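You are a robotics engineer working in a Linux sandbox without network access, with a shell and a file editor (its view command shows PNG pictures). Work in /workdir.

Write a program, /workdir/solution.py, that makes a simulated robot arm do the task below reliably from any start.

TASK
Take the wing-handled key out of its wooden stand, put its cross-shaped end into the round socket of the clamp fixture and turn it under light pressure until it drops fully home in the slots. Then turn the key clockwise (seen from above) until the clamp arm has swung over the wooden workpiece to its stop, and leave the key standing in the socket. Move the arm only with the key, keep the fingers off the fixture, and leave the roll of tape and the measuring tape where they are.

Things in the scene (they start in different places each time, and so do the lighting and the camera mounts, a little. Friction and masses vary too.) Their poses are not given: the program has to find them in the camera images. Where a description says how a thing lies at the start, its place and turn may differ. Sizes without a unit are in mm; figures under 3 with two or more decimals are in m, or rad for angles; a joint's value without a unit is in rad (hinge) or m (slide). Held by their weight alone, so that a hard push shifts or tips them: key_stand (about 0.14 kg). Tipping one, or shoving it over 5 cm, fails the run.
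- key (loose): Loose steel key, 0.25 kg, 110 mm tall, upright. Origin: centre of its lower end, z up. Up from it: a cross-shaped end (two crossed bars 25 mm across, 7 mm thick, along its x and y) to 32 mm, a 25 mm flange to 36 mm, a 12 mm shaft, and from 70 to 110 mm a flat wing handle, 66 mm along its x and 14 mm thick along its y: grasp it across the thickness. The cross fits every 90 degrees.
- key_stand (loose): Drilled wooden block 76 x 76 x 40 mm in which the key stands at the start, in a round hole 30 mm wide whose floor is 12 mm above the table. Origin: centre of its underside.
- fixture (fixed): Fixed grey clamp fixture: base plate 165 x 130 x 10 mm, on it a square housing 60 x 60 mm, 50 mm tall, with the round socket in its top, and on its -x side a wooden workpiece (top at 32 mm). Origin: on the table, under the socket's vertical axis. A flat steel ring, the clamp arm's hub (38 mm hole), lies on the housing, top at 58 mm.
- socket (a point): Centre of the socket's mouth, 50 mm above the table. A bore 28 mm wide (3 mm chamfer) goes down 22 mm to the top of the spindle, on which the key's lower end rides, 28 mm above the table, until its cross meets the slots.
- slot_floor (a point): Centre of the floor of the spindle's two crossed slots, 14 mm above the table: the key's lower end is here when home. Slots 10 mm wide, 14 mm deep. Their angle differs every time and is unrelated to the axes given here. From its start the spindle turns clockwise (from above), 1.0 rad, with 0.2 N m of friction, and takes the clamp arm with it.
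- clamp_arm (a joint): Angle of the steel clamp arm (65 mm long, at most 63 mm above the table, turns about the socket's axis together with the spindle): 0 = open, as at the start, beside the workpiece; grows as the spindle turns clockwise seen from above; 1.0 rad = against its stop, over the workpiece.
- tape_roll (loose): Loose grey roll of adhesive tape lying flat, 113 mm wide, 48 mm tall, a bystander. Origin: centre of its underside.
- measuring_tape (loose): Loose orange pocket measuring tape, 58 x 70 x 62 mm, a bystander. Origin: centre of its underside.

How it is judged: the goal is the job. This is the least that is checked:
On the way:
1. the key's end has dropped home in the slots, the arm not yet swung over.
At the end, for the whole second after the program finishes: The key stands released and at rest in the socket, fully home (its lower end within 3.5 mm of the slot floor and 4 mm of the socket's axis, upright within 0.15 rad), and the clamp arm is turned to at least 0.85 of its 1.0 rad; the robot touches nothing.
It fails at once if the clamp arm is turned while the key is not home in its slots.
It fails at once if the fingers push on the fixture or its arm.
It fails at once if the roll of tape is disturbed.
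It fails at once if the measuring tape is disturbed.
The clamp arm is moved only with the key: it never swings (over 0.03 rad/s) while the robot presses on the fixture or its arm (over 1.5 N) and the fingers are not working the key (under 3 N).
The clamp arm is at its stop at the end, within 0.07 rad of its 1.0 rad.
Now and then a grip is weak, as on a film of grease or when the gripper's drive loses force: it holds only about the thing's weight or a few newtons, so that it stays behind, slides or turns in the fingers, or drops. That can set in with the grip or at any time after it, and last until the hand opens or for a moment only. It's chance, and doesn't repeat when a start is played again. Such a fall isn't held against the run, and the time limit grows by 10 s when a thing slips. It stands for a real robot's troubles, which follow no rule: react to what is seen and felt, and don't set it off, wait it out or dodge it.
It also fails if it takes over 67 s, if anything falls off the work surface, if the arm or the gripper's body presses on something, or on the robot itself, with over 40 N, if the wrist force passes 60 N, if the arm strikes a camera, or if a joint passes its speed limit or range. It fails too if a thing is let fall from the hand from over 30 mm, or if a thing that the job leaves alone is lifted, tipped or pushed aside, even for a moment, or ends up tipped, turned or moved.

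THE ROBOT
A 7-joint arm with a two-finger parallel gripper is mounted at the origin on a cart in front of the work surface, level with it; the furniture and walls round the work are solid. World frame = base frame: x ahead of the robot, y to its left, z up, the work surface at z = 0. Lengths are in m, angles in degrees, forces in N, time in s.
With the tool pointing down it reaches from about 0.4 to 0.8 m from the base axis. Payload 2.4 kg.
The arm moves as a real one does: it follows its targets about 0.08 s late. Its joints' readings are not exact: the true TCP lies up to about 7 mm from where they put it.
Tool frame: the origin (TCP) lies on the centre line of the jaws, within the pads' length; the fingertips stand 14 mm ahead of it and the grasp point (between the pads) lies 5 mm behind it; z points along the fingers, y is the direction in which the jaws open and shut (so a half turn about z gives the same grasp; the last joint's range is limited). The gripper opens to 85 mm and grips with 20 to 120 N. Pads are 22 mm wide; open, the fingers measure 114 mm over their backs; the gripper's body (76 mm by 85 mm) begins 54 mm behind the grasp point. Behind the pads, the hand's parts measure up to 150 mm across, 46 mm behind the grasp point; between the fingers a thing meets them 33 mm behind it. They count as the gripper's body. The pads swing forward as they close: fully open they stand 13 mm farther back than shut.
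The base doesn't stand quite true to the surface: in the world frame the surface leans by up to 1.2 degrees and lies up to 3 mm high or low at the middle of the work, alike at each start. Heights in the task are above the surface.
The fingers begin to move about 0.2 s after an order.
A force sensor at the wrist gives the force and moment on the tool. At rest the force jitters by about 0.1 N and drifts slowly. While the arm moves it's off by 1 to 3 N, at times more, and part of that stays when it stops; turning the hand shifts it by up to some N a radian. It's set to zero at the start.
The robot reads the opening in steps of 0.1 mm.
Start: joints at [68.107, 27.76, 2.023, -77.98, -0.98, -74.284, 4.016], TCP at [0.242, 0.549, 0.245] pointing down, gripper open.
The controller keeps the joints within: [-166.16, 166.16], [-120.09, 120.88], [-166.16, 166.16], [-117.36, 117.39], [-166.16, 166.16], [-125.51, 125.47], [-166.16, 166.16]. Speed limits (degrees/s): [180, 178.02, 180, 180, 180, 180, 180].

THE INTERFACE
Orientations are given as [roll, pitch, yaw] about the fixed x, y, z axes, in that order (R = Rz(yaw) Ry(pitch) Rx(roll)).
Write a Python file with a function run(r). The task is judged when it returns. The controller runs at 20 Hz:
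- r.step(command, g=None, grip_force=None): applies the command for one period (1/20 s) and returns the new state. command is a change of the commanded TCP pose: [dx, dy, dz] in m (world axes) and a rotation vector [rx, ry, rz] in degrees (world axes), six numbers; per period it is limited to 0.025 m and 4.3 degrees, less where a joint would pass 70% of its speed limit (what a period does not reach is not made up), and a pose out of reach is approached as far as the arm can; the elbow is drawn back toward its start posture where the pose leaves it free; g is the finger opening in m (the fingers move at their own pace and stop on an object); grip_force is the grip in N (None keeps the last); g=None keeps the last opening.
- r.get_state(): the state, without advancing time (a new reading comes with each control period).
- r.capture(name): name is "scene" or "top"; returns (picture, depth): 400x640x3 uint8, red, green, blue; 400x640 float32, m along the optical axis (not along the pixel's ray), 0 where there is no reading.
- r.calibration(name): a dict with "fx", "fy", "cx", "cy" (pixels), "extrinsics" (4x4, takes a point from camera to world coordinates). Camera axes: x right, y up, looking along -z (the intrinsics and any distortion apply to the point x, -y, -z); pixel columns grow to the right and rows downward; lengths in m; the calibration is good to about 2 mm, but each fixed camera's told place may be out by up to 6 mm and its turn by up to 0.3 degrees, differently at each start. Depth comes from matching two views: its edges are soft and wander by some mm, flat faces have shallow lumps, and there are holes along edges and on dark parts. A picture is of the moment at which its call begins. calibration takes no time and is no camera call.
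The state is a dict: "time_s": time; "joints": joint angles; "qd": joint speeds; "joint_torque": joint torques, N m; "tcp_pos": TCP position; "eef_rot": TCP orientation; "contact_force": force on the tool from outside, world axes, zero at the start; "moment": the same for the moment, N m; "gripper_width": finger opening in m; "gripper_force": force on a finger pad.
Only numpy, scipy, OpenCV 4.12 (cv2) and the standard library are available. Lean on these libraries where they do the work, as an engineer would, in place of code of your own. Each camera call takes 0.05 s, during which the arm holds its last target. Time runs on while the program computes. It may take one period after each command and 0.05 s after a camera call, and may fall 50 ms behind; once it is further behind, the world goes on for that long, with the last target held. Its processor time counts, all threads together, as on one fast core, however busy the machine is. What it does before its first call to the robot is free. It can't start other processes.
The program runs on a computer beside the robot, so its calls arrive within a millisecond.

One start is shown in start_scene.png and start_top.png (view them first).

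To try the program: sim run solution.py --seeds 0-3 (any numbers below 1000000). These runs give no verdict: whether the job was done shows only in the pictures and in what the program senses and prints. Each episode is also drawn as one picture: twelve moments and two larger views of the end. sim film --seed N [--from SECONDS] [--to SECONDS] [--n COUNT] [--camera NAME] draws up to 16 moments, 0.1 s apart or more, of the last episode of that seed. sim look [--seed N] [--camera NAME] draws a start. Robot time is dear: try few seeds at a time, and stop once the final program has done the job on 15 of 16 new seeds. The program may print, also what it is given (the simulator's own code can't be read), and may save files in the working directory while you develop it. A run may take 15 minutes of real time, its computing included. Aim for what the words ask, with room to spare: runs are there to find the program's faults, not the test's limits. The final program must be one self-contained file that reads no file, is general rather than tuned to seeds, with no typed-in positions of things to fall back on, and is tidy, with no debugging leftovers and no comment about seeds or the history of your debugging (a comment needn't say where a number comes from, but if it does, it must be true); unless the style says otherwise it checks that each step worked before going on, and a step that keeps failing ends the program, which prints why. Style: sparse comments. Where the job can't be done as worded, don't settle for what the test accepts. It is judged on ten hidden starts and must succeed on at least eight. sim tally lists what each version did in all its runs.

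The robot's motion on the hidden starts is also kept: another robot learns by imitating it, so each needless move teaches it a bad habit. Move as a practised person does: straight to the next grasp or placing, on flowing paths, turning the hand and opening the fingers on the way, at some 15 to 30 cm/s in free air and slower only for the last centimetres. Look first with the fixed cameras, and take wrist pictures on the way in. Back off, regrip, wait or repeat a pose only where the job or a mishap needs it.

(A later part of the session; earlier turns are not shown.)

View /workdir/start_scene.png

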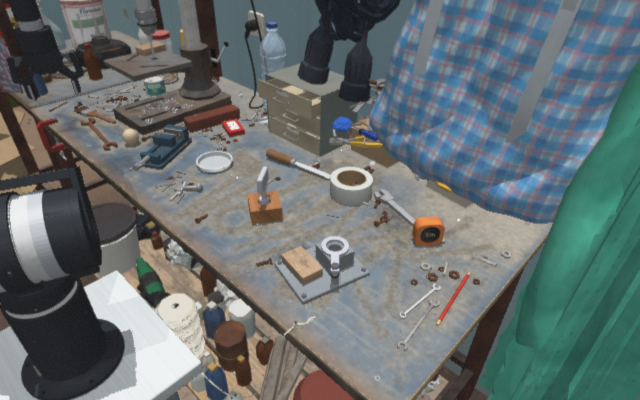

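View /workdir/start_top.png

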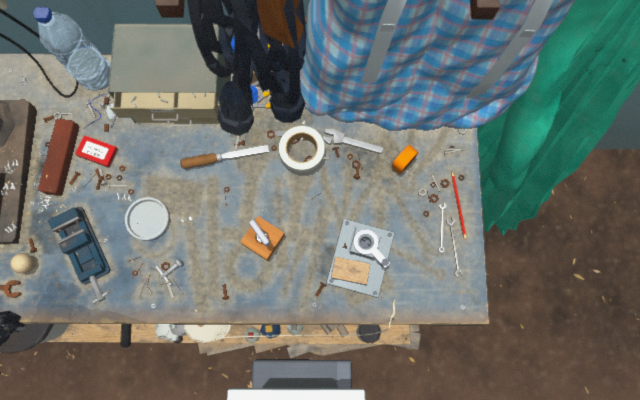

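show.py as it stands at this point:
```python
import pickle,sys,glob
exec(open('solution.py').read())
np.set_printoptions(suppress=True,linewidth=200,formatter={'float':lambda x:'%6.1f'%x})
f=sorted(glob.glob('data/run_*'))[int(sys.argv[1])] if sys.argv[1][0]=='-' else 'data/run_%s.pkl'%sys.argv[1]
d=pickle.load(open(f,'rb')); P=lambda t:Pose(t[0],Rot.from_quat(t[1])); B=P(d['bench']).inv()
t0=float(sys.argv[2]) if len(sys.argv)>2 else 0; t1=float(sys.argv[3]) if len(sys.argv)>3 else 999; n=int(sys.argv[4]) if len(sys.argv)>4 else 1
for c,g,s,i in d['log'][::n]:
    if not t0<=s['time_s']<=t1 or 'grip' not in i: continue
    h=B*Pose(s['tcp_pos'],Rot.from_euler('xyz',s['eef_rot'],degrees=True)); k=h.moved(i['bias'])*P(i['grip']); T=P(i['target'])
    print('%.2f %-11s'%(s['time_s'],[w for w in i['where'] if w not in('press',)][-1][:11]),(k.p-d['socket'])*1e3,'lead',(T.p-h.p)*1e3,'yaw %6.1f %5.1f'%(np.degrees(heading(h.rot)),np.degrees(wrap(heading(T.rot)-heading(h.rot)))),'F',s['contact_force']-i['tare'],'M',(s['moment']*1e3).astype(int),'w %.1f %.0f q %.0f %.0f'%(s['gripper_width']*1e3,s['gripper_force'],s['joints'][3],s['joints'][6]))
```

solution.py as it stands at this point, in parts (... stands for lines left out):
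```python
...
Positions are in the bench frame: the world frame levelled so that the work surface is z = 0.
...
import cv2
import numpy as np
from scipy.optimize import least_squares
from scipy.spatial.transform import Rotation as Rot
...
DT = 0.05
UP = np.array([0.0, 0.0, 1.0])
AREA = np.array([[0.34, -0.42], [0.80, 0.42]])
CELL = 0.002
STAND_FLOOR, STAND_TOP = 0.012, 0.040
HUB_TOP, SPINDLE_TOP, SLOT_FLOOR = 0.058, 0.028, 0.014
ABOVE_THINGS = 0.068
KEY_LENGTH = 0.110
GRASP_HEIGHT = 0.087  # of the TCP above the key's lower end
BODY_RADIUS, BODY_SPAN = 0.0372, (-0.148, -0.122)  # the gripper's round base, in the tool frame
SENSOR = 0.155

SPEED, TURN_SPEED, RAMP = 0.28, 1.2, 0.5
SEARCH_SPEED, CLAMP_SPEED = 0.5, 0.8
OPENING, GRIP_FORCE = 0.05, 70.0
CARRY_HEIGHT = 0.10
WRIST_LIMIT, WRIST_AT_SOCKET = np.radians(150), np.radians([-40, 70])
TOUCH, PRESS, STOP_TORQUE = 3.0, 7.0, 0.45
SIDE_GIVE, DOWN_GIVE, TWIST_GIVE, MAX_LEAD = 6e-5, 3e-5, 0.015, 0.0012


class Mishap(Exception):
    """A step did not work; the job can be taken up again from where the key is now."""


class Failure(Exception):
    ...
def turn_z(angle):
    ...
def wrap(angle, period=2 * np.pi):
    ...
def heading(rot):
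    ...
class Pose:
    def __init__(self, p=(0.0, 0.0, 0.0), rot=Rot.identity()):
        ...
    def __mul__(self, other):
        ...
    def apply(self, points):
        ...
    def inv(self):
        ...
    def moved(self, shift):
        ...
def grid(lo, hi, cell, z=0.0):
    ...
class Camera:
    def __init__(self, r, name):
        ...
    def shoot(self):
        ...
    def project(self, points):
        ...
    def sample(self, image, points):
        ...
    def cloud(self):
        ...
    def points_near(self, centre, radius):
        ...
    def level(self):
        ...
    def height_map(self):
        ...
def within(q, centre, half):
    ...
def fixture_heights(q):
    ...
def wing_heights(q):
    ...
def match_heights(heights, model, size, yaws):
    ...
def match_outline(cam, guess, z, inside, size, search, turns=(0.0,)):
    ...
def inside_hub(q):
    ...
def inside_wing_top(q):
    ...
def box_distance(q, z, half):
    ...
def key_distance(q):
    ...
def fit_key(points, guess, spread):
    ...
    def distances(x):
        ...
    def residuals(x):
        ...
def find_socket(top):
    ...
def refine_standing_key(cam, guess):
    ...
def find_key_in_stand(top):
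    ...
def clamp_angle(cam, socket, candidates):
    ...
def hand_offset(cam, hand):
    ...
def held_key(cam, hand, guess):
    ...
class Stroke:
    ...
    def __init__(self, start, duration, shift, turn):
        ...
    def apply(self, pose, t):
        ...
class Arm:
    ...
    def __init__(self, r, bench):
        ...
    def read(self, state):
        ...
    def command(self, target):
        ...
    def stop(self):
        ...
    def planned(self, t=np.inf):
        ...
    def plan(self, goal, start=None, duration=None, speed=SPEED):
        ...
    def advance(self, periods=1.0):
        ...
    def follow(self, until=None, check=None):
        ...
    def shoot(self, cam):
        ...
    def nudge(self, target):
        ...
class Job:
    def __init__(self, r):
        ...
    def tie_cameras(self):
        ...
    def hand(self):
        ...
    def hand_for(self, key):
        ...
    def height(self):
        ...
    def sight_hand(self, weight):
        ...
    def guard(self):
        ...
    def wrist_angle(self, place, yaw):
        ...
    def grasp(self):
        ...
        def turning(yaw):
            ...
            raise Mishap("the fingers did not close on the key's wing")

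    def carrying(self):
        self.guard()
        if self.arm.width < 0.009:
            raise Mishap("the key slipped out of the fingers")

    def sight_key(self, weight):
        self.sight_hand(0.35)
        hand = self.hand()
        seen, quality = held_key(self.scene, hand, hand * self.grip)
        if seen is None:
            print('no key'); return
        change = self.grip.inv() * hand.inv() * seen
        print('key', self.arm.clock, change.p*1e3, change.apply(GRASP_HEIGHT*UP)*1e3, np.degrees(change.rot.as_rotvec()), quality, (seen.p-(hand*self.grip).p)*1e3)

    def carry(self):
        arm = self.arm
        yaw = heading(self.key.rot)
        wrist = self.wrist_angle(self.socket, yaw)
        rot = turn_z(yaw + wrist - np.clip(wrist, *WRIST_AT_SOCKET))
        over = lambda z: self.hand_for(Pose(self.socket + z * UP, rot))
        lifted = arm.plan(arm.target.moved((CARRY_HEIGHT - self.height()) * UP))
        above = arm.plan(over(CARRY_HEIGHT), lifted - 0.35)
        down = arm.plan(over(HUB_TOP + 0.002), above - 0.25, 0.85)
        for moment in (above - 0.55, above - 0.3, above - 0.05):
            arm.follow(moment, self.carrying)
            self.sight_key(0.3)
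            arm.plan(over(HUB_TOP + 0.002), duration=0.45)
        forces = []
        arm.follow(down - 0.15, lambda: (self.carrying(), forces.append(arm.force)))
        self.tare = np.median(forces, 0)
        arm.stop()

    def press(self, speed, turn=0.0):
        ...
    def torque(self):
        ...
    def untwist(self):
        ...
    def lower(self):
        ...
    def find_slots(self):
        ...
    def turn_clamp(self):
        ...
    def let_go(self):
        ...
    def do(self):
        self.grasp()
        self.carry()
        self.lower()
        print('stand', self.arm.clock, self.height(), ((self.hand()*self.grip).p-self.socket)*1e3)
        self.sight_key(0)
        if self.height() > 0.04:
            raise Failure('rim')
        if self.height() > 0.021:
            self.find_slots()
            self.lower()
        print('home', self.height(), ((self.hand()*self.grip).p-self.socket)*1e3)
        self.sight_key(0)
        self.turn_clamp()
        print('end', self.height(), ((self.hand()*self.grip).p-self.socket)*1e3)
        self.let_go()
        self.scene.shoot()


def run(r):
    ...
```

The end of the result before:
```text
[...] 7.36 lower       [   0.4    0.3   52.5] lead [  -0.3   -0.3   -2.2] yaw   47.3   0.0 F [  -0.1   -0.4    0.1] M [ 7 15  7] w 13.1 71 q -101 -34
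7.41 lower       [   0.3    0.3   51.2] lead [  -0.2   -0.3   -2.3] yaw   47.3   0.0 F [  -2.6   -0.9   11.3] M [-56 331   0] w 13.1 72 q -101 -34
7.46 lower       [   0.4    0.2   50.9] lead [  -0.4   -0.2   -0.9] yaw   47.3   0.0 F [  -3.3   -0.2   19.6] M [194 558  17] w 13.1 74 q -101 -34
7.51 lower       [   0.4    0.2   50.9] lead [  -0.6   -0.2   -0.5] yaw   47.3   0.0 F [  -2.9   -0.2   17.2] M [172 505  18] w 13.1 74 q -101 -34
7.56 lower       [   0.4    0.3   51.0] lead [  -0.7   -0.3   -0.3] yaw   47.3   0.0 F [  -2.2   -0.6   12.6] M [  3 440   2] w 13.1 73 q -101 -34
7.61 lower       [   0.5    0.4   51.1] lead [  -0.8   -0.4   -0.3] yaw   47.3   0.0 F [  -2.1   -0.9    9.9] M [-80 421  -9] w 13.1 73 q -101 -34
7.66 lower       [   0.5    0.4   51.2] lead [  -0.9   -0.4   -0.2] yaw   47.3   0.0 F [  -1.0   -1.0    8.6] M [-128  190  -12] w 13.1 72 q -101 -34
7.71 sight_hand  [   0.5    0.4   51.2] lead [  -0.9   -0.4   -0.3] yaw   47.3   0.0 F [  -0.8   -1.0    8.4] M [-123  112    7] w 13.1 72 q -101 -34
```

```bash
cd /workdir; python3 - <<'E'
s=open('solution.py').read()
a=s.index("    def sight_key"); b=s.index("    def carry(")
s=s[:a]+'''    def sight_key(self, weight):
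        """Update where the key is held from a picture; returns whether it has slipped in the fingers."""
        hand = self.hand()
        expected = hand * self.grip
        seen, quality = held_key(self.scene, hand, expected)
        if seen is None:
            print('no key'); return
        change = expected.inv() * seen
        print('key', round(self.arm.clock,2), change.p*1e3, change.apply(GRASP_HEIGHT*UP)*1e3, np.degrees(change.rot.as_rotvec()), round(quality,2), 'abs', (seen.p-self.arm.pose.apply(GRASP_HEIGHT*UP))*1e3)
        self.bias = self.bias + expected.rot.apply(weight * change.p * (0, 1, 0))
        self.grip = self.grip * Pose(weight * change.p * (1, 0, 0))

'''+s[b:]
s=s.replace('''        for moment in (above - 0.55, above - 0.3, above - 0.05):
            arm.follow(moment, self.carrying)
            self.sight_key(0.3)''','''        for moment, weight in ((above - 0.5, 0.75), (above - 0.25, 0.5), (above, 0.4)):
            arm.follow(moment, self.carrying)
            arm.shoot(self.scene)
            self.sight_key(weight)''')
s=s.replace("        self.sight_key(0)\n","        self.scene.shoot(); self.sight_key(0)\n")
s=s.replace("= 6e-5, 3e-5","= 9e-5, 3e-5")
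open('solution.py','w').write(s)
E
python3 mkdev.py; sim run dev.py --seeds 3-3; python3 show.py -1 6.9
```

```text
seed 3: ran (16.0 s, 0.15 s of it while the program computed)
  peaks (forces smoothed over 0.04 s; joint_speed as a share of its limit): {'wrist_N': 10.5, 'joint_speed': 0.29}
  printed:
    log 2155838
    tie [ 1.5 -4.   0. ] [-1.  0.  0.]
    hand [-1.9 -5.1  0. ]
    hand [-2.4 -4.9  0. ]
    hand [-2.  -4.7  0. ]
    key 5.9 [ 3.1 -2.7 -2.5] [ 2.6 -2.7 84.5] [ 0.  -0.3  0. ] 0.97 abs [ 1.9 -4.3 -2.5]
    key 6.15 [ 1.3 -0.8 -3.3] [ 1.  -0.8 83.7] [-0.  -0.2 -0. ] 0.95 abs [ 2.4 -4.1 -3.3]
    key 6.4 [ 1.   0.6 -2.2] [ 0.9  0.7 84.8] [-0.1 -0.  -0. ] 0.96 abs [ 1.9 -3.2 -2.2]
    stand 6.7499999999999885 0.029381423092231795 [ 0.4  0.5 29.4]
    key 6.75 [ 0.3  0.  -2.4] [ 0.4  0.  84.6] [-0.  0. -0.] 0.92 abs [ 2.  -3.6 -2.4]
    home 0.015457770253971326 [-0.2  0.5 15.5]
    key 6.75 [ 0.3 -0.3 -2.8] [ 0.8 -0.3 84.2] [0.  0.3 0. ] 0.97 abs [-0.2 -2.7 -2.8]
    turned 1.1160912564951513
    end 0.0153693988885273 [-0.2  1.4 15.4]
seed 3 drawn, picture: /workdir/pics/film_12_3.png
1 run
6.90 carry       [  -0.2    0.2   68.0] lead [   0.2   -0.1   -4.1] yaw   47.3  -0.0 F [   0.0   -0.1   -3.7] M [-22  32   8] w 13.1 71 q -100 -34
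6.95 carry       [  -0.4    0.2   64.6] lead [   0.3   -0.1   -2.7] yaw   47.3  -0.0 F [  -0.1    0.1   -3.6] M [-7 26  0] w 13.1 71 q -101 -35
7.00 carry       [  -0.4    0.1   62.2] lead [   0.3   -0.1   -1.5] yaw   47.3  -0.0 F [   0.3   -0.2   -3.3] M [  6   4 -12] w 13.1 71 q -101 -35
7.05 lower       [  -0.2    0.1   60.8] lead [   0.2   -0.1   -1.4] yaw   47.3  -0.0 F [   0.1   -0.1    0.3] M [-19   4  -7] w 13.1 71 q -101 -35
7.10 lower       [   0.1    0.1   59.8] lead [  -0.1   -0.1   -1.8] yaw   47.3   0.0 F [   0.2   -0.0    0.4] M [-27  16   0] w 13.1 71 q -101 -35
7.15 lower       [   0.4    0.2   58.9] lead [  -0.4   -0.2   -2.2] yaw   47.3   0.0 F [   0.4   -0.1    0.2] M [-13   6   2] w 13.1 71 q -101 -35
7.20 lower       [   0.6    0.3   57.8] lead [  -0.4   -0.2   -2.4] yaw   47.3   0.0 F [   0.1   -0.1    0.5] M [15 12  6] w 13.1 71 q -101 -35
7.25 lower       [   0.6    0.4   56.6] lead [  -0.4   -0.3   -2.4] yaw   47.3   0.0 F [   0.2   -0.1    0.4] M [ 9 21  7] w 13.1 71 q -101 -35
7.30 lower       [   0.5    0.4   55.3] lead [  -0.4   -0.3   -2.4] yaw   47.3   0.0 F [   0.0   -0.2    0.3] M [ 3 36 -2] w 13.1 71 q -101 -35
7.35 lower       [   0.4    0.4   53.9] lead [  -0.3   -0.3   -2.3] yaw   47.3   0.0 F [  -0.2   -0.1    0.4] M [  0  16 -11] w 13.1 71 q -101 -35
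7.40 lower       [   0.3    0.4   52.5] lead [  -0.3   -0.3   -2.2] yaw   47.3  -0.0 F [  -0.1   -0.1    0.2] M [ -7  13 -15] w 13.1 71 q -101 -35
7.45 lower       [   0.3    0.4   51.2] lead [  -0.2   -0.3   -2.2] yaw   47.3   0.0 F [  -0.1   -0.0    0.7] M [-7 10 11] w 13.1 71 q -101 -35
7.50 lower       [   0.3    0.4   49.8] lead [  -0.2   -0.3   -2.1] yaw   47.3   0.0 F [   0.2   -0.0    0.5] M [37 31  0] w 13.1 71 q -101 -35
7.55 lower       [   0.2    0.4   48.5] lead [  -0.2   -0.4   -2.1] yaw   47.3  -0.0 F [   0.1   -0.0    0.2] M [52 38  2] w 13.1 71 q -102 -35
7.60 lower       [   0.2    0.5   47.2] lead [  -0.2   -0.4   -2.1] yaw   47.3  -0.0 F [  -0.1   -0.1    0.7] M [36 66 -3] w 13.1 71 q -102 -35
7.65 lower       [   0.2    0.5   45.9] lead [  -0.2   -0.4   -2.1] yaw   47.3  -0.0 F [  -0.2   -0.1    0.6] M [39 40  1] w 13.1 71 q -102 -35
7.70 lower       [   0.2    0.5   44.6] lead [  -0.2   -0.4   -2.1] yaw   47.3  -0.0 F [  -0.2   -0.0    0.5] M [52 51 -1] w 13.1 71 q -102 -35
7.75 lower       [   0.2    0.5   43.2] lead [  -0.2   -0.4   -2.1] yaw   47.3  -0.0 F [  -0.3    0.1    0.5] M [66 51  8] w 13.1 71 q -102 -35
7.80 lower       [   0.2    0.5   41.9] lead [  -0.2   -0.4   -2.1] yaw   47.3  -0.0 F [  -0.4   -0.3    0.6] M [65 58 -1] w 13.1 71 q -102 -35
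7.85 lower       [   0.2    0.5   40.6] lead [  -0.1   -0.4   -2.1] yaw   47.3  -0.0 F [  -0.3   -0.2    0.6] M [ 57  76 -15] w 13.1 71 q -102 -35
7.90 lower       [   0.2    0.5   39.3] lead [  -0.1   -0.4   -2.1] yaw   47.3  -0.0 F [  -0.5    0.1    0.9] M [94 74 -6] w 13.1 71 q -102 -35
7.95 lower       [   0.2    0.5   38.0] lead [  -0.1   -0.4   -2.1] yaw   47.3  -0.0 F [  -0.4    0.3    0.8] M [86 66  9] w 13.1 71 q -102 -35
8.00 lower       [   0.2    0.5   36.7] lead [  -0.1   -0.4   -2.1] yaw   47.3  -0.0 F [  -0.4    0.3    0.6] M [94 77 -1] w 13.1 71 q -102 -35
8.05 lower       [   0.2    0.5   35.4] lead [  -0.1   -0.4   -2.1] yaw   47.3  -0.0 F [  -0.2    0.1    0.7] M [104  72   5] w 13.1 71 q -102 -35
8.10 lower       [   0.2    0.5   34.1] lead [  -0.1   -0.4   -1.9] yaw   47.3  -0.0 F [  -0.2    0.2    0.5] M [99 69 -1] w 13.1 71 q -102 -35
8.15 lower       [   0.2    0.4   32.9] lead [  -0.1   -0.3   -1.6] yaw   47.3  -0.0 F [  -0.3    0.2    0.5] M [94 83  4] w 13.1 71 q -102 -35
8.20 lower       [   0.1    0.4   31.9] lead [  -0.1   -0.3   -1.3] yaw   47.3  -0.0 F [  -0.5    0.1    0.3] M [80 76 19] w 13.1 71 q -102 -35
8.25 lower       [   0.1    0.4   31.1] lead [  -0.1   -0.3   -1.1] yaw   47.3   0.0 F [  -0.4    0.4    0.3] M [108  76  -1] w 13.1 71 q -102 -35
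8.30 lower       [   0.1    0.4   30.4] lead [  -0.1   -0.3   -1.0] yaw   47.3   0.0 F [  -0.5    0.4    0.8] M [114  85   0] w 13.1 71 q -103 -35
8.35 lower       [   0.2    0.4   29.9] lead [  -0.1   -0.3   -1.1] yaw   47.3  -0.0 F [  -0.2    0.3    0.6] M [121 108  -4] w 13.1 71 q -103 -35
8.40 lower       [   0.3    0.5   29.4] lead [  -0.2   -0.4   -1.2] yaw   47.3  -0.0 F [  -0.7    0.2    7.6] M [137 263   3] w 13.1 72 q -103 -35
8.45 lower       [   0.4    0.5   29.4] lead [  -0.3   -0.4   -1.1] yaw   47.3   0.0 F [  -1.9    0.6   12.1] M [228 522   4] w 13.1 72 q -103 -35
8.50 lower       [   0.4    0.5   29.4] lead [  -0.4   -0.3   -1.0] yaw   47.3   0.0 F [  -2.1    0.5   12.4] M [204 571 -10] w 13.1 73 q -103 -35
8.55 lower       [   0.4    0.5   29.4] lead [  -0.5   -0.3   -0.8] yaw   47.3  -0.0 F [  -1.9    0.2   12.6] M [139 548  -6] w 13.1 73 q -103 -35
8.65 find_slots  [   0.4    0.5   29.4] lead [  -0.6   -0.4   -0.6] yaw   47.4   1.3 F [  -1.6    0.1   13.3] M [ 46 469 -37] w 13.1 73 q -103 -35
8.70 find_slots  [   0.6    0.6   29.4] lead [  -0.8   -0.5   -0.5] yaw   48.3   1.8 F [  -1.1    0.2   11.4] M [ 61 309  -2] w 13.1 73 q -103 -36
8.75 find_slots  [   0.6    0.8   29.4] lead [  -0.8   -0.6   -0.4] yaw   49.6   2.0 F [  -0.7    0.1   10.1] M [ 49 219  -6] w 13.1 72 q -103 -37
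8.80 find_slots  [   0.6    0.9   29.4] lead [  -0.8   -0.7   -0.3] yaw   51.0   2.0 F [  -0.5    0.0    9.1] M [ 23 106 -13] w 13.1 72 q -103 -38
8.85 find_slots  [   0.6    1.0   29.4] lead [  -0.8   -0.8   -0.2] yaw   52.4   2.0 F [  -0.2    0.1    8.3] M [ 51  51 -21] w 13.1 72 q -103 -39
8.90 find_slots  [   0.6    1.1   29.4] lead [  -0.8   -0.8   -0.2] yaw   53.8   2.0 F [   0.1   -0.0    7.7] M [99 25 -7] w 13.1 72 q -103 -41
8.95 find_slots  [   0.6    1.1   29.4] lead [  -0.7   -0.9   -0.2] yaw   55.3   2.0 F [   0.1    0.3    7.9] M [100  23 -15] w 13.1 72 q -103 -42
9.00 find_slots  [   0.5    1.1   29.4] lead [  -0.7   -0.9   -0.1] yaw   56.7   2.0 F [   0.3    0.1    7.7] M [113  44   1] w 13.1 72 q -103 -43
9.05 find_slots  [   0.5    1.1   29.4] lead [  -0.7   -0.8   -0.1] yaw   58.1   2.0 F [   0.1    0.7    7.4] M [117  40 -11] w 13.1 72 q -103 -45
9.10 find_slots  [   0.5    1.1   29.4] lead [  -0.7   -0.8   -0.1] yaw   59.6   2.0 F [   0.4    0.4    7.5] M [ 85  46 -12] w 13.1 72 q -103 -46
9.15 find_slots  [   0.4    1.0   29.4] lead [  -0.6   -0.8   -0.1] yaw   61.0   2.0 F [   0.2    0.1    7.5] M [71 36  3] w 13.1 72 q -103 -47
9.20 find_slots  [   0.4    1.0   29.4] lead [  -0.6   -0.7   -0.1] yaw   62.4   2.1 F [  -0.1    0.2    7.5] M [66 46 -7] w 13.1 72 q -103 -49
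9.25 find_slots  [   0.4    0.9   29.4] lead [  -0.6   -0.7   -0.1] yaw   63.8   2.1 F [  -0.3    0.2    7.6] M [ 35  61 -12] w 13.1 72 q -103 -50
9.30 find_slots  [   0.4    0.9   29.4] lead [  -0.6   -0.7   -0.0] yaw   65.3   2.1 F [  -0.3   -0.2    7.6] M [13 32  8] w 13.1 72 q -103 -51
9.35 find_slots  [   0.3    0.9   29.4] lead [  -0.6   -0.6   -0.0] yaw   66.7   2.1 F [  -0.4   -0.0    7.2] M [  4  25 -17] w 13.1 72 q -103 -52
9.40 find_slots  [   0.3    0.8   29.4] lead [  -0.6   -0.6   -0.0] yaw   68.1   2.1 F [  -0.3   -0.2    7.2] M [-11  25  -1] w 13.1 72 q -103 -54
9.45 find_slots  [   0.3    0.8   29.4] lead [  -0.6   -0.6   -0.0] yaw   69.6   2.1 F [  -0.4   -0.4    7.2] M [-24   2 -16] w 13.1 72 q -103 -55
9.50 find_slots  [   0.3    0.8   29.4] lead [  -0.6   -0.6   -0.0] yaw   71.0   2.1 F [   0.2   -0.6    7.3] M [-23   1 -21] w 13.1 72 q -103 -56
9.55 find_slots  [   0.3    0.8   29.4] lead [  -0.6   -0.5    0.0] yaw   72.4   2.1 F [  -0.2   -0.4    7.0] M [-27  11   1] w 13.1 72 q -103 -58
9.60 find_slots  [   0.3    0.8   29.4] lead [  -0.6   -0.5    0.0] yaw   73.9   2.1 F [  -0.2   -0.3    6.9] M [-37  -4 -10] w 13.1 72 q -103 -59
9.65 find_slots  [   0.3    0.8   29.4] lead [  -0.5   -0.5    0.0] yaw   75.3   2.1 F [  -0.3   -0.3    6.5] M [-34 -13 -24] w 13.1 72 q -104 -61
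9.70 find_slots  [   0.3    0.7   29.4] lead [  -0.5   -0.5    0.0] yaw   76.7   2.1 F [  -0.3   -0.4    6.5] M [-57 -13  -7] w 13.1 72 q -104 -62
9.75 find_slots  [   0.3    0.7   29.4] lead [  -0.5   -0.5    0.0] yaw   78.2   2.1 F [   0.2   -0.2    6.7] M [-67 -31   1] w 13.1 72 q -104 -63
9.80 find_slots  [   0.3    0.7   29.4] lead [  -0.5   -0.5    0.0] yaw   79.6   2.1 F [  -0.3   -0.2    6.5] M [-75 -47 -11] w 13.1 72 q -104 -65
9.85 find_slots  [   0.3    0.7   29.4] lead [  -0.5   -0.4    0.0] yaw   81.0   2.1 F [  -0.0   -0.6    6.4] M [-83 -54 -15] w 13.1 72 q -104 -66
9.90 find_slots  [   0.3    0.7   29.3] lead [  -0.5   -0.4    0.0] yaw   82.5   2.1 F [  -0.1   -0.6    6.4] M [-87 -46  -8] w 13.1 72 q -104 -67
9.95 find_slots  [   0.3    0.7   29.3] lead [  -0.5   -0.4    0.1] yaw   83.9   2.1 F [  -0.0   -0.5    6.0] M [-87 -55  -7] w 13.1 72 q -104 -69
10.00 find_slots  [   0.2    0.7   29.2] lead [  -0.5   -0.4    0.1] yaw   85.3   2.1 F [  -0.1   -0.5    4.9] M [-105  -86  -33] w 13.1 72 q -104 -70
10.05 find_slots  [   0.1    0.6   29.1] lead [  -0.4   -0.4    0.1] yaw   86.8   2.1 F [   0.0   -0.2    4.0] M [-150  -73    5] w 13.1 71 q -104 -71
10.10 find_slots  [  -0.0    0.6   28.9] lead [  -0.3   -0.4    0.2] yaw   88.2   2.1 F [   0.3    0.3    0.6] M [ 34 -15   1] w 13.1 71 q -104 -73
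10.15 find_slots  [  -0.5    0.8   28.5] lead [   0.0   -0.5   -0.1] yaw   89.4   0.9 F [  -0.3   -0.1    0.3] M [-28  22  -9] w 13.1 71 q -104 -74
10.20 find_slots  [  -0.6    1.0   28.3] lead [   0.1   -0.7   -0.6] yaw   89.9   0.3 F [  -0.5    0.2    0.5] M [15 33 11] w 13.1 71 q -104 -74
10.25 find_slots  [  -0.2    1.1   28.1] lead [  -0.2   -0.8   -1.2] yaw   90.1   0.1 F [  -0.2   -0.0    0.4] M [10 -4 -4] w 13.1 71 q -104 -75
10.30 find_slots  [   0.1    1.1   27.6] lead [  -0.4   -0.8   -1.5] yaw   90.2   0.0 F [  -0.3   -0.1    0.7] M [0 5 1] w 13.1 71 q -104 -75
10.35 find_slots  [   0.2    0.7   27.0] lead [  -0.5   -0.5   -1.6] yaw   90.3  -0.0 F [  -0.3   -0.0    0.4] M [ 0 13 -7] w 13.1 71 q -104 -75
10.40 lower       [   0.3    0.4   26.3] lead [  -0.6   -0.2   -1.4] yaw   90.3  -0.0 F [  -0.2    0.9    0.4] M [242  13  14] w 13.1 71 q -104 -75
10.45 lower       [   0.2    0.4   25.5] lead [  -0.5   -0.2   -1.3] yaw   90.3  -0.0 F [  -0.5    0.6    0.4] M [145  24  29] w 13.1 71 q -104 -75
10.50 lower       [   0.0    0.4   24.8] lead [  -0.4   -0.2   -1.2] yaw   90.3  -0.0 F [  -0.5    0.6    0.8] M [137  31  12] w 13.1 71 q -104 -75
10.55 lower       [  -0.0    0.5   24.2] lead [  -0.3   -0.3   -1.2] yaw   90.3  -0.0 F [  -0.2    0.6    0.6] M [126  12   6] w 13.1 71 q -104 -75
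10.60 lower       [  -0.1    0.5   23.6] lead [  -0.3   -0.3   -1.2] yaw   90.3  -0.0 F [  -0.2    0.5    0.6] M [96 20  5] w 13.1 71 q -104 -75
10.65 lower       [  -0.1    0.5   23.0] lead [  -0.3   -0.3   -1.8] yaw   90.3  -0.0 F [  -0.5    0.4    0.4] M [80 30  2] w 13.1 71 q -104 -75
10.70 lower       [   0.0    0.5   22.0] lead [  -0.4   -0.3   -2.2] yaw   90.3  -0.0 F [   0.0    0.2    0.6] M [56 17 12] w 13.1 71 q -104 -75
10.75 lower       [   0.0    0.5   20.8] lead [  -0.4   -0.3   -2.2] yaw   90.3  -0.0 F [   0.1    0.4    0.3] M [ 61 -11  -6] w 13.1 71 q -104 -75
10.80 lower       [  -0.1    0.5   19.5] lead [  -0.2   -0.3   -1.9] yaw   90.3  -0.0 F [  -0.3    0.5    0.5] M [83  8  0] w 13.1 71 q -104 -75
10.85 lower       [  -0.3    0.5   18.2] lead [  -0.1   -0.3   -1.4] yaw   90.3  -0.0 F [   0.0    0.6    0.3] M [100  35  22] w 13.1 71 q -104 -75
10.90 lower       [  -0.4    0.5   17.2] lead [  -0.0   -0.3   -1.1] yaw   90.3  -0.0 F [  -0.3    0.2    0.3] M [91 15  4] w 13.1 71 q -104 -75
10.95 lower       [  -0.4    0.5   16.5] lead [  -0.0   -0.3   -0.9] yaw   90.3  -0.0 F [  -0.2    0.5    0.4] M [100  37   2] w 13.1 71 q -104 -75
11.00 lower       [  -0.3    0.5   15.9] lead [  -0.1   -0.3   -1.0] yaw   90.3  -0.0 F [   0.1    0.3    0.5] M [84 24  2] w 13.1 71 q -104 -75
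11.05 lower       [  -0.2    0.5   15.5] lead [  -0.2   -0.3   -1.1] yaw   90.3  -0.0 F [  -1.1    0.4    8.4] M [114 239  14] w 13.1 72 q -104 -75
11.10 lower       [  -0.2    0.4   15.4] lead [  -0.2   -0.2   -1.0] yaw   90.3  -0.0 F [  -1.5    1.1   15.4] M [331 361   7] w 13.1 73 q -104 -75
11.15 lower       [  -0.2    0.5   15.4] lead [  -0.3   -0.2   -0.8] yaw   90.3  -0.0 F [  -1.0    0.8   13.1] M [242 258  26] w 13.1 73 q -104 -75
11.20 lower       [  -0.2    0.5   15.5] lead [  -0.2   -0.2   -0.6] yaw   90.3  -0.0 F [  -0.3    0.9   10.7] M [211  84  22] w 13.1 72 q -104 -75
11.30 turn_clamp  [  -0.3    0.5   15.5] lead [  -0.2   -0.2   -0.6] yaw   90.2  -0.6 F [   0.5    0.5    7.1] M [ 151 -105   18] w 13.1 72 q -104 -75
11.35 turn_clamp  [  -0.4    0.6   15.5] lead [  -0.1   -0.3   -0.6] yaw   89.8  -1.1 F [   0.6    0.7    7.1] M [ 115 -158   35] w 13.1 72 q -104 -75
11.40 turn_clamp  [  -0.4    0.7   15.5] lead [  -0.1   -0.4   -0.5] yaw   88.9  -1.7 F [   0.1    1.0    7.1] M [215 -42  51] w 13.1 72 q -104 -74
11.45 turn_clamp  [  -0.3    0.9   15.5] lead [  -0.2   -0.5   -0.5] yaw   87.6  -2.3 F [  -0.5    1.7    7.9] M [401  10  60] w 13.1 72 q -104 -73
11.50 turn_clamp  [  -0.2    1.1   15.5] lead [  -0.4   -0.6   -0.5] yaw   85.9  -2.8 F [   0.1    2.3    7.5] M [558 -29  57] w 13.1 72 q -104 -72
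11.55 turn_clamp  [  -0.2    1.4   15.5] lead [  -0.3   -0.8   -0.5] yaw   83.9  -3.1 F [  -1.1    2.0    9.2] M [438 257 248] w 13.1 72 q -104 -70
11.60 turn_clamp  [  -0.2    1.4   15.5] lead [  -0.4   -0.7   -0.4] yaw   81.7  -3.2 F [  -0.8    1.7    8.2] M [451 239 232] w 13.1 72 q -104 -68
11.65 turn_clamp  [  -0.3    1.4   15.5] lead [  -0.4   -0.6   -0.4] yaw   79.5  -3.2 F [  -0.2    1.0    7.6] M [379 164 254] w 13.1 72 q -104 -66
11.70 turn_clamp  [  -0.3    1.5   15.5] lead [  -0.4   -0.6   -0.4] yaw   77.2  -3.2 F [  -0.4    1.3    7.4] M [336 128 267] w 13.1 72 q -104 -64
11.75 turn_clamp  [  -0.3    1.5   15.5] lead [  -0.4   -0.6   -0.3] yaw   74.9  -3.2 F [   0.0    1.2    6.7] M [287 113 250] w 13.1 72 q -103 -62
11.80 turn_clamp  [  -0.3    1.5   15.4] lead [  -0.4   -0.5   -0.3] yaw   72.6  -3.2 F [  -0.6    1.2    6.7] M [276  94 238] w 13.1 72 q -103 -60
11.85 turn_clamp  [  -0.3    1.5   15.4] lead [  -0.4   -0.5   -0.3] yaw   70.3  -3.2 F [   0.1    1.2    6.6] M [240  86 261] w 13.1 72 q -103 -58
11.90 turn_clamp  [  -0.3    1.5   15.4] lead [  -0.4   -0.5   -0.4] yaw   68.0  -3.2 F [   0.2    1.0    7.5] M [238  86 248] w 13.1 72 q -103 -55
11.95 turn_clamp  [  -0.3    1.5   15.4] lead [  -0.4   -0.4   -0.3] yaw   65.7  -3.2 F [   0.4    1.3    6.9] M [239  92 240] w 13.1 72 q -103 -53
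12.00 turn_clamp  [  -0.3    1.5   15.4] lead [  -0.3   -0.4   -0.3] yaw   63.4  -3.2 F [   0.1    1.2    6.7] M [211 105 256] w 13.1 72 q -103 -51
12.05 turn_clamp  [  -0.3    1.5   15.4] lead [  -0.3   -0.4   -0.3] yaw   61.1  -3.2 F [  -0.1    0.5    6.9] M [217  96 242] w 13.1 72 q -103 -49
12.10 turn_clamp  [  -0.3    1.5   15.4] lead [  -0.3   -0.4   -0.3] yaw   58.8  -3.2 F [  -0.2    0.5    7.4] M [204  95 249] w 13.1 72 q -103 -47
12.15 turn_clamp  [  -0.3    1.5   15.4] lead [  -0.3   -0.3   -0.3] yaw   56.5  -3.2 F [  -0.1    0.6    7.4] M [220 117 260] w 13.1 72 q -103 -45
12.20 turn_clamp  [  -0.3    1.5   15.4] lead [  -0.3   -0.3   -0.3] yaw   54.2  -3.2 F [  -0.3    0.5    7.1] M [199 108 235] w 13.1 72 q -103 -43
12.25 turn_clamp  [  -0.3    1.5   15.4] lead [  -0.3   -0.3   -0.3] yaw   52.0  -3.2 F [  -0.1    0.7    7.5] M [206 114 250] w 13.1 72 q -103 -41
12.30 turn_clamp  [  -0.3    1.5   15.4] lead [  -0.3   -0.3   -0.3] yaw   49.7  -3.2 F [  -0.4    0.8    7.2] M [197 121 257] w 13.1 72 q -102 -39
12.35 turn_clamp  [  -0.3    1.4   15.4] lead [  -0.3   -0.3   -0.3] yaw   47.4  -3.2 F [   0.2    0.8    6.6] M [199  97 260] w 13.1 72 q -102 -37
12.40 turn_clamp  [  -0.3    1.4   15.4] lead [  -0.3   -0.3   -0.3] yaw   45.1  -3.2 F [   0.2    0.8    7.0] M [208  92 252] w 13.1 72 q -102 -35
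12.45 turn_clamp  [  -0.3    1.4   15.4] lead [  -0.3   -0.3   -0.3] yaw   42.8  -3.2 F [   0.4    0.6    6.4] M [197 101 255] w 13.1 72 q -102 -33
12.50 turn_clamp  [  -0.3    1.4   15.4] lead [  -0.2   -0.3   -0.3] yaw   40.6  -2.9 F [   0.3    0.6    6.9] M [222 117 246] w 13.1 72 q -102 -31
12.55 turn_clamp  [  -0.3    1.4   15.4] lead [  -0.2   -0.3   -0.3] yaw   38.6  -2.5 F [  -0.1    0.7    7.2] M [274 128 236] w 13.1 72 q -102 -29
12.60 turn_clamp  [  -0.3    1.4   15.4] lead [  -0.2   -0.3   -0.3] yaw   36.9  -2.1 F [  -0.1    0.8    7.3] M [268 131 238] w 13.1 72 q -102 -27
12.65 turn_clamp  [  -0.3    1.4   15.4] lead [  -0.2   -0.4   -0.3] yaw   35.5  -1.7 F [  -0.0    0.5    7.2] M [227 137 231] w 13.1 72 q -102 -26
12.70 turn_clamp  [  -0.3    1.4   15.4] lead [  -0.2   -0.4   -0.3] yaw   34.4  -1.4 F [  -0.1    0.9    6.9] M [222 122 237] w 13.1 72 q -102 -25
12.75 turn_clamp  [  -0.3    1.4   15.4] lead [  -0.2   -0.4   -0.3] yaw   33.5  -1.1 F [   0.2    0.4    6.7] M [218  87 229] w 13.1 72 q -102 -24
12.80 turn_clamp  [  -0.4    1.4   15.4] lead [  -0.1   -0.4   -0.3] yaw   32.7  -0.9 F [   0.2    0.5    6.4] M [177  61 223] w 13.1 72 q -102 -23
12.85 turn_clamp  [  -0.4    1.4   15.4] lead [  -0.2   -0.4   -0.3] yaw   32.1  -0.9 F [   0.2    0.4    6.1] M [191  38 240] w 13.1 72 q -102 -23
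12.90 turn_clamp  [  -0.4    1.4   15.4] lead [  -0.2   -0.4   -0.3] yaw   31.5  -0.8 F [   0.4    0.7    6.2] M [183  56 238] w 13.1 72 q -102 -22
12.95 turn_clamp  [  -0.4    1.4   15.4] lead [  -0.2   -0.4   -0.3] yaw   30.9  -0.8 F [   0.5    0.8    6.4] M [228  70 237] w 13.1 72 q -102 -22
13.00 turn_clamp  [  -0.4    1.4   15.4] lead [  -0.2   -0.3   -0.4] yaw   30.3  -0.8 F [   0.1    0.8    6.6] M [237  93 234] w 13.1 72 q -102 -21
13.05 turn_clamp  [  -0.4    1.4   15.4] lead [  -0.2   -0.3   -0.4] yaw   29.7  -0.8 F [   0.1    0.8    6.9] M [260 122 222] w 13.1 72 q -102 -20
13.10 turn_clamp  [  -0.4    1.4   15.4] lead [  -0.2   -0.3   -0.4] yaw   29.1  -0.8 F [  -0.1    0.8    7.0] M [254 133 237] w 13.1 72 q -102 -20
13.15 turn_clamp  [  -0.4    1.4   15.4] lead [  -0.2   -0.3   -0.4] yaw   28.6  -0.8 F [   0.1    0.8    7.0] M [288 131 227] w 13.1 72 q -102 -19
13.20 turn_clamp  [  -0.4    1.4   15.4] lead [  -0.2   -0.3   -0.4] yaw   28.0  -0.8 F [  -0.2    1.0    7.1] M [296 138 245] w 13.1 72 q -102 -19
13.25 turn_clamp  [  -0.4    1.4   15.4] lead [  -0.2   -0.3   -0.4] yaw   27.4  -0.8 F [  -0.2    0.8    7.2] M [296 132 236] w 13.1 72 q -102 -18
13.30 turn_clamp  [  -0.4    1.4   15.4] lead [  -0.2   -0.3   -0.4] yaw   26.8  -0.8 F [  -0.3    0.6    7.1] M [278 129 301] w 13.1 72 q -102 -18
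13.35 turn_clamp  [  -0.4    1.4   15.4] lead [  -0.2   -0.3   -0.4] yaw   26.3  -0.8 F [  -0.1    0.7    7.5] M [283 144 502] w 13.1 72 q -102 -17
13.40 turn_clamp  [  -0.4    1.4   15.4] lead [  -0.2   -0.4   -0.3] yaw   25.9  -0.0 F [  -0.1    0.7    7.4] M [234 166 656] w 13.1 73 q -102 -17
13.45 turn_clamp  [  -0.4    1.4   15.4] lead [  -0.2   -0.4   -0.3] yaw   25.9   0.5 F [  -0.5    1.0    8.7] M [319 232 663] w 13.1 73 q -102 -17
13.50 turn_clamp  [  -0.3    1.3   15.3] lead [  -0.3   -0.3   -0.2] yaw   26.2   0.8 F [  -1.1    1.4   12.2] M [392 404 480] w 13.1 73 q -102 -17
13.55 turn_clamp  [  -0.2    1.4   15.4] lead [  -0.4   -0.4   -0.1] yaw   26.6   0.7 F [  -1.8    0.0    7.8] M [ 80 508 297] w 13.1 72 q -102 -17
13.60 let_go      [  -0.2    1.5   15.4] lead [  -0.5   -0.4   -0.1] yaw   26.9   0.4 F [  -1.5   -0.3    7.9] M [ 47 447 186] w 13.1 72 q -102 -17
13.65 let_go      [  -0.3    1.5   15.4] lead [  -0.4   -0.4   -0.1] yaw   27.1   0.3 F [  -0.9    0.0    7.7] M [ 43 362 155] w 13.1 72 q -102 -17
13.70 let_go      [  -0.3    1.4   15.4] lead [  -0.4   -0.3   -0.1] yaw   27.1   0.2 F [  -0.8    0.3    7.7] M [149 296 128] w 13.1 72 q -102 -17
13.75 let_go      [  -0.4    1.4   15.4] lead [  -0.4   -0.3   -0.1] yaw   27.2   0.2 F [  -0.2    0.2    7.3] M [163 116 130] w 13.1 72 q -102 -17
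13.80 let_go      [  -0.6    1.4   15.1] lead [  -0.1   -0.3    0.1] yaw   27.2   0.1 F [  -0.1   -0.4    3.5] M [-1 -6 -4] w 19.0 0 q -102 -17
13.85 let_go      [  -0.8    1.3   15.0] lead [   0.1   -0.2    0.3] yaw   27.2   0.1 F [   0.1   -0.4    3.2] M [10  3  3] w 26.4 0 q -102 -17
13.90 let_go      [  -0.9    1.2   14.9] lead [   0.2   -0.2    0.4] yaw   27.2   0.1 F [   0.1   -0.2    3.1] M [ 5  8 -5] w 33.9 0 q -102 -17
13.95 let_go      [  -0.9    1.2   15.1] lead [   0.1   -0.2    1.1] yaw   27.2   0.1 F [  -0.0   -0.2    3.1] M [-1  5 -2] w 41.3 0 q -102 -17
14.00 let_go      [  -0.5    1.3   15.8] lead [  -0.2   -0.2    2.9] yaw   27.3   0.1 F [   0.2    0.0    3.1] M [14 -2  9] w 48.7 0 q -102 -17
14.05 let_go      [  -1.1    1.1   17.2] lead [   0.3   -0.0    5.6] yaw   27.3   0.1 F [  -0.3    0.2    2.8] M [-15   0 -15] w 49.9 0 q -102 -17
14.10 let_go      [  -2.4    0.8   20.2] lead [   1.4    0.3    8.9] yaw   27.3   0.1 F [  -0.7   -0.1    2.0] M [-3 29 16] w 50.0 0 q -102 -17
14.15 let_go      [  -2.8    0.6   25.4] lead [   1.8    0.4   11.6] yaw   27.3   0.1 F [  -0.9   -0.4    2.3] M [-10  27  -5] w 50.0 0 q -102 -17
14.20 let_go      [  -2.4    0.6   32.9] lead [   1.5    0.4   13.2] yaw   27.3   0.1 F [  -0.2   -0.1    1.7] M [-4  3 -2] w 50.0 0 q -101 -17
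14.25 let_go      [  -1.8    0.7   42.0] lead [   1.0    0.4   13.8] yaw   27.2   0.1 F [  -0.2   -0.1    2.3] M [-10  20  -8] w 50.0 0 q -101 -17
14.30 let_go      [  -1.3    0.6   51.9] lead [   0.6    0.5   13.4] yaw   27.2   0.1 F [   0.5    0.4    3.0] M [ 0  3 -8] w 50.0 0 q -100 -16
14.35 let_go      [  -0.9    0.6   61.9] lead [   0.2    0.5   11.9] yaw   27.2   0.1 F [   0.5   -0.3    3.0] M [ 2 -2 -3] w 50.0 0 q -100 -16
14.40 let_go      [  -0.4    0.7   71.2] lead [  -0.1    0.4    9.4] yaw   27.2   0.1 F [   0.0   -0.3    3.7] M [-19   0   9] w 50.0 0 q -99 -16
14.45 let_go      [  -0.0    1.1   79.2] lead [  -0.4    0.1    6.4] yaw   27.2   0.1 F [  -0.0    0.3    3.7] M [1 7 0] w 50.0 0 q -99 -16
14.50 let_go      [   0.3    1.3   85.2] lead [  -0.6   -0.1    3.4] yaw   27.3   0.0 F [   0.1    0.1    3.9] M [ 18  -5 -18] w 50.0 0 q -99 -16
14.55 let_go      [   0.4    1.5   89.0] lead [  -0.7   -0.3    0.9] yaw   27.3   0.0 F [  -0.0   -0.2    3.8] M [-17   2  -8] w 50.0 0 q -98 -16
14.60 let_go      [   0.2    1.6   90.8] lead [  -0.6   -0.4   -0.5] yaw   27.3   0.0 F [  -0.0   -0.4    3.6] M [-13  -2 -10] w 50.0 0 q -98 -16
14.65 let_go      [  -0.1    1.6   91.0] lead [  -0.3   -0.4   -0.8] yaw   27.3   0.0 F [  -0.1   -0.4    3.1] M [ -1  30 -10] w 50.0 0 q -98 -16
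```

View /workdir/pics/film_12_3.png

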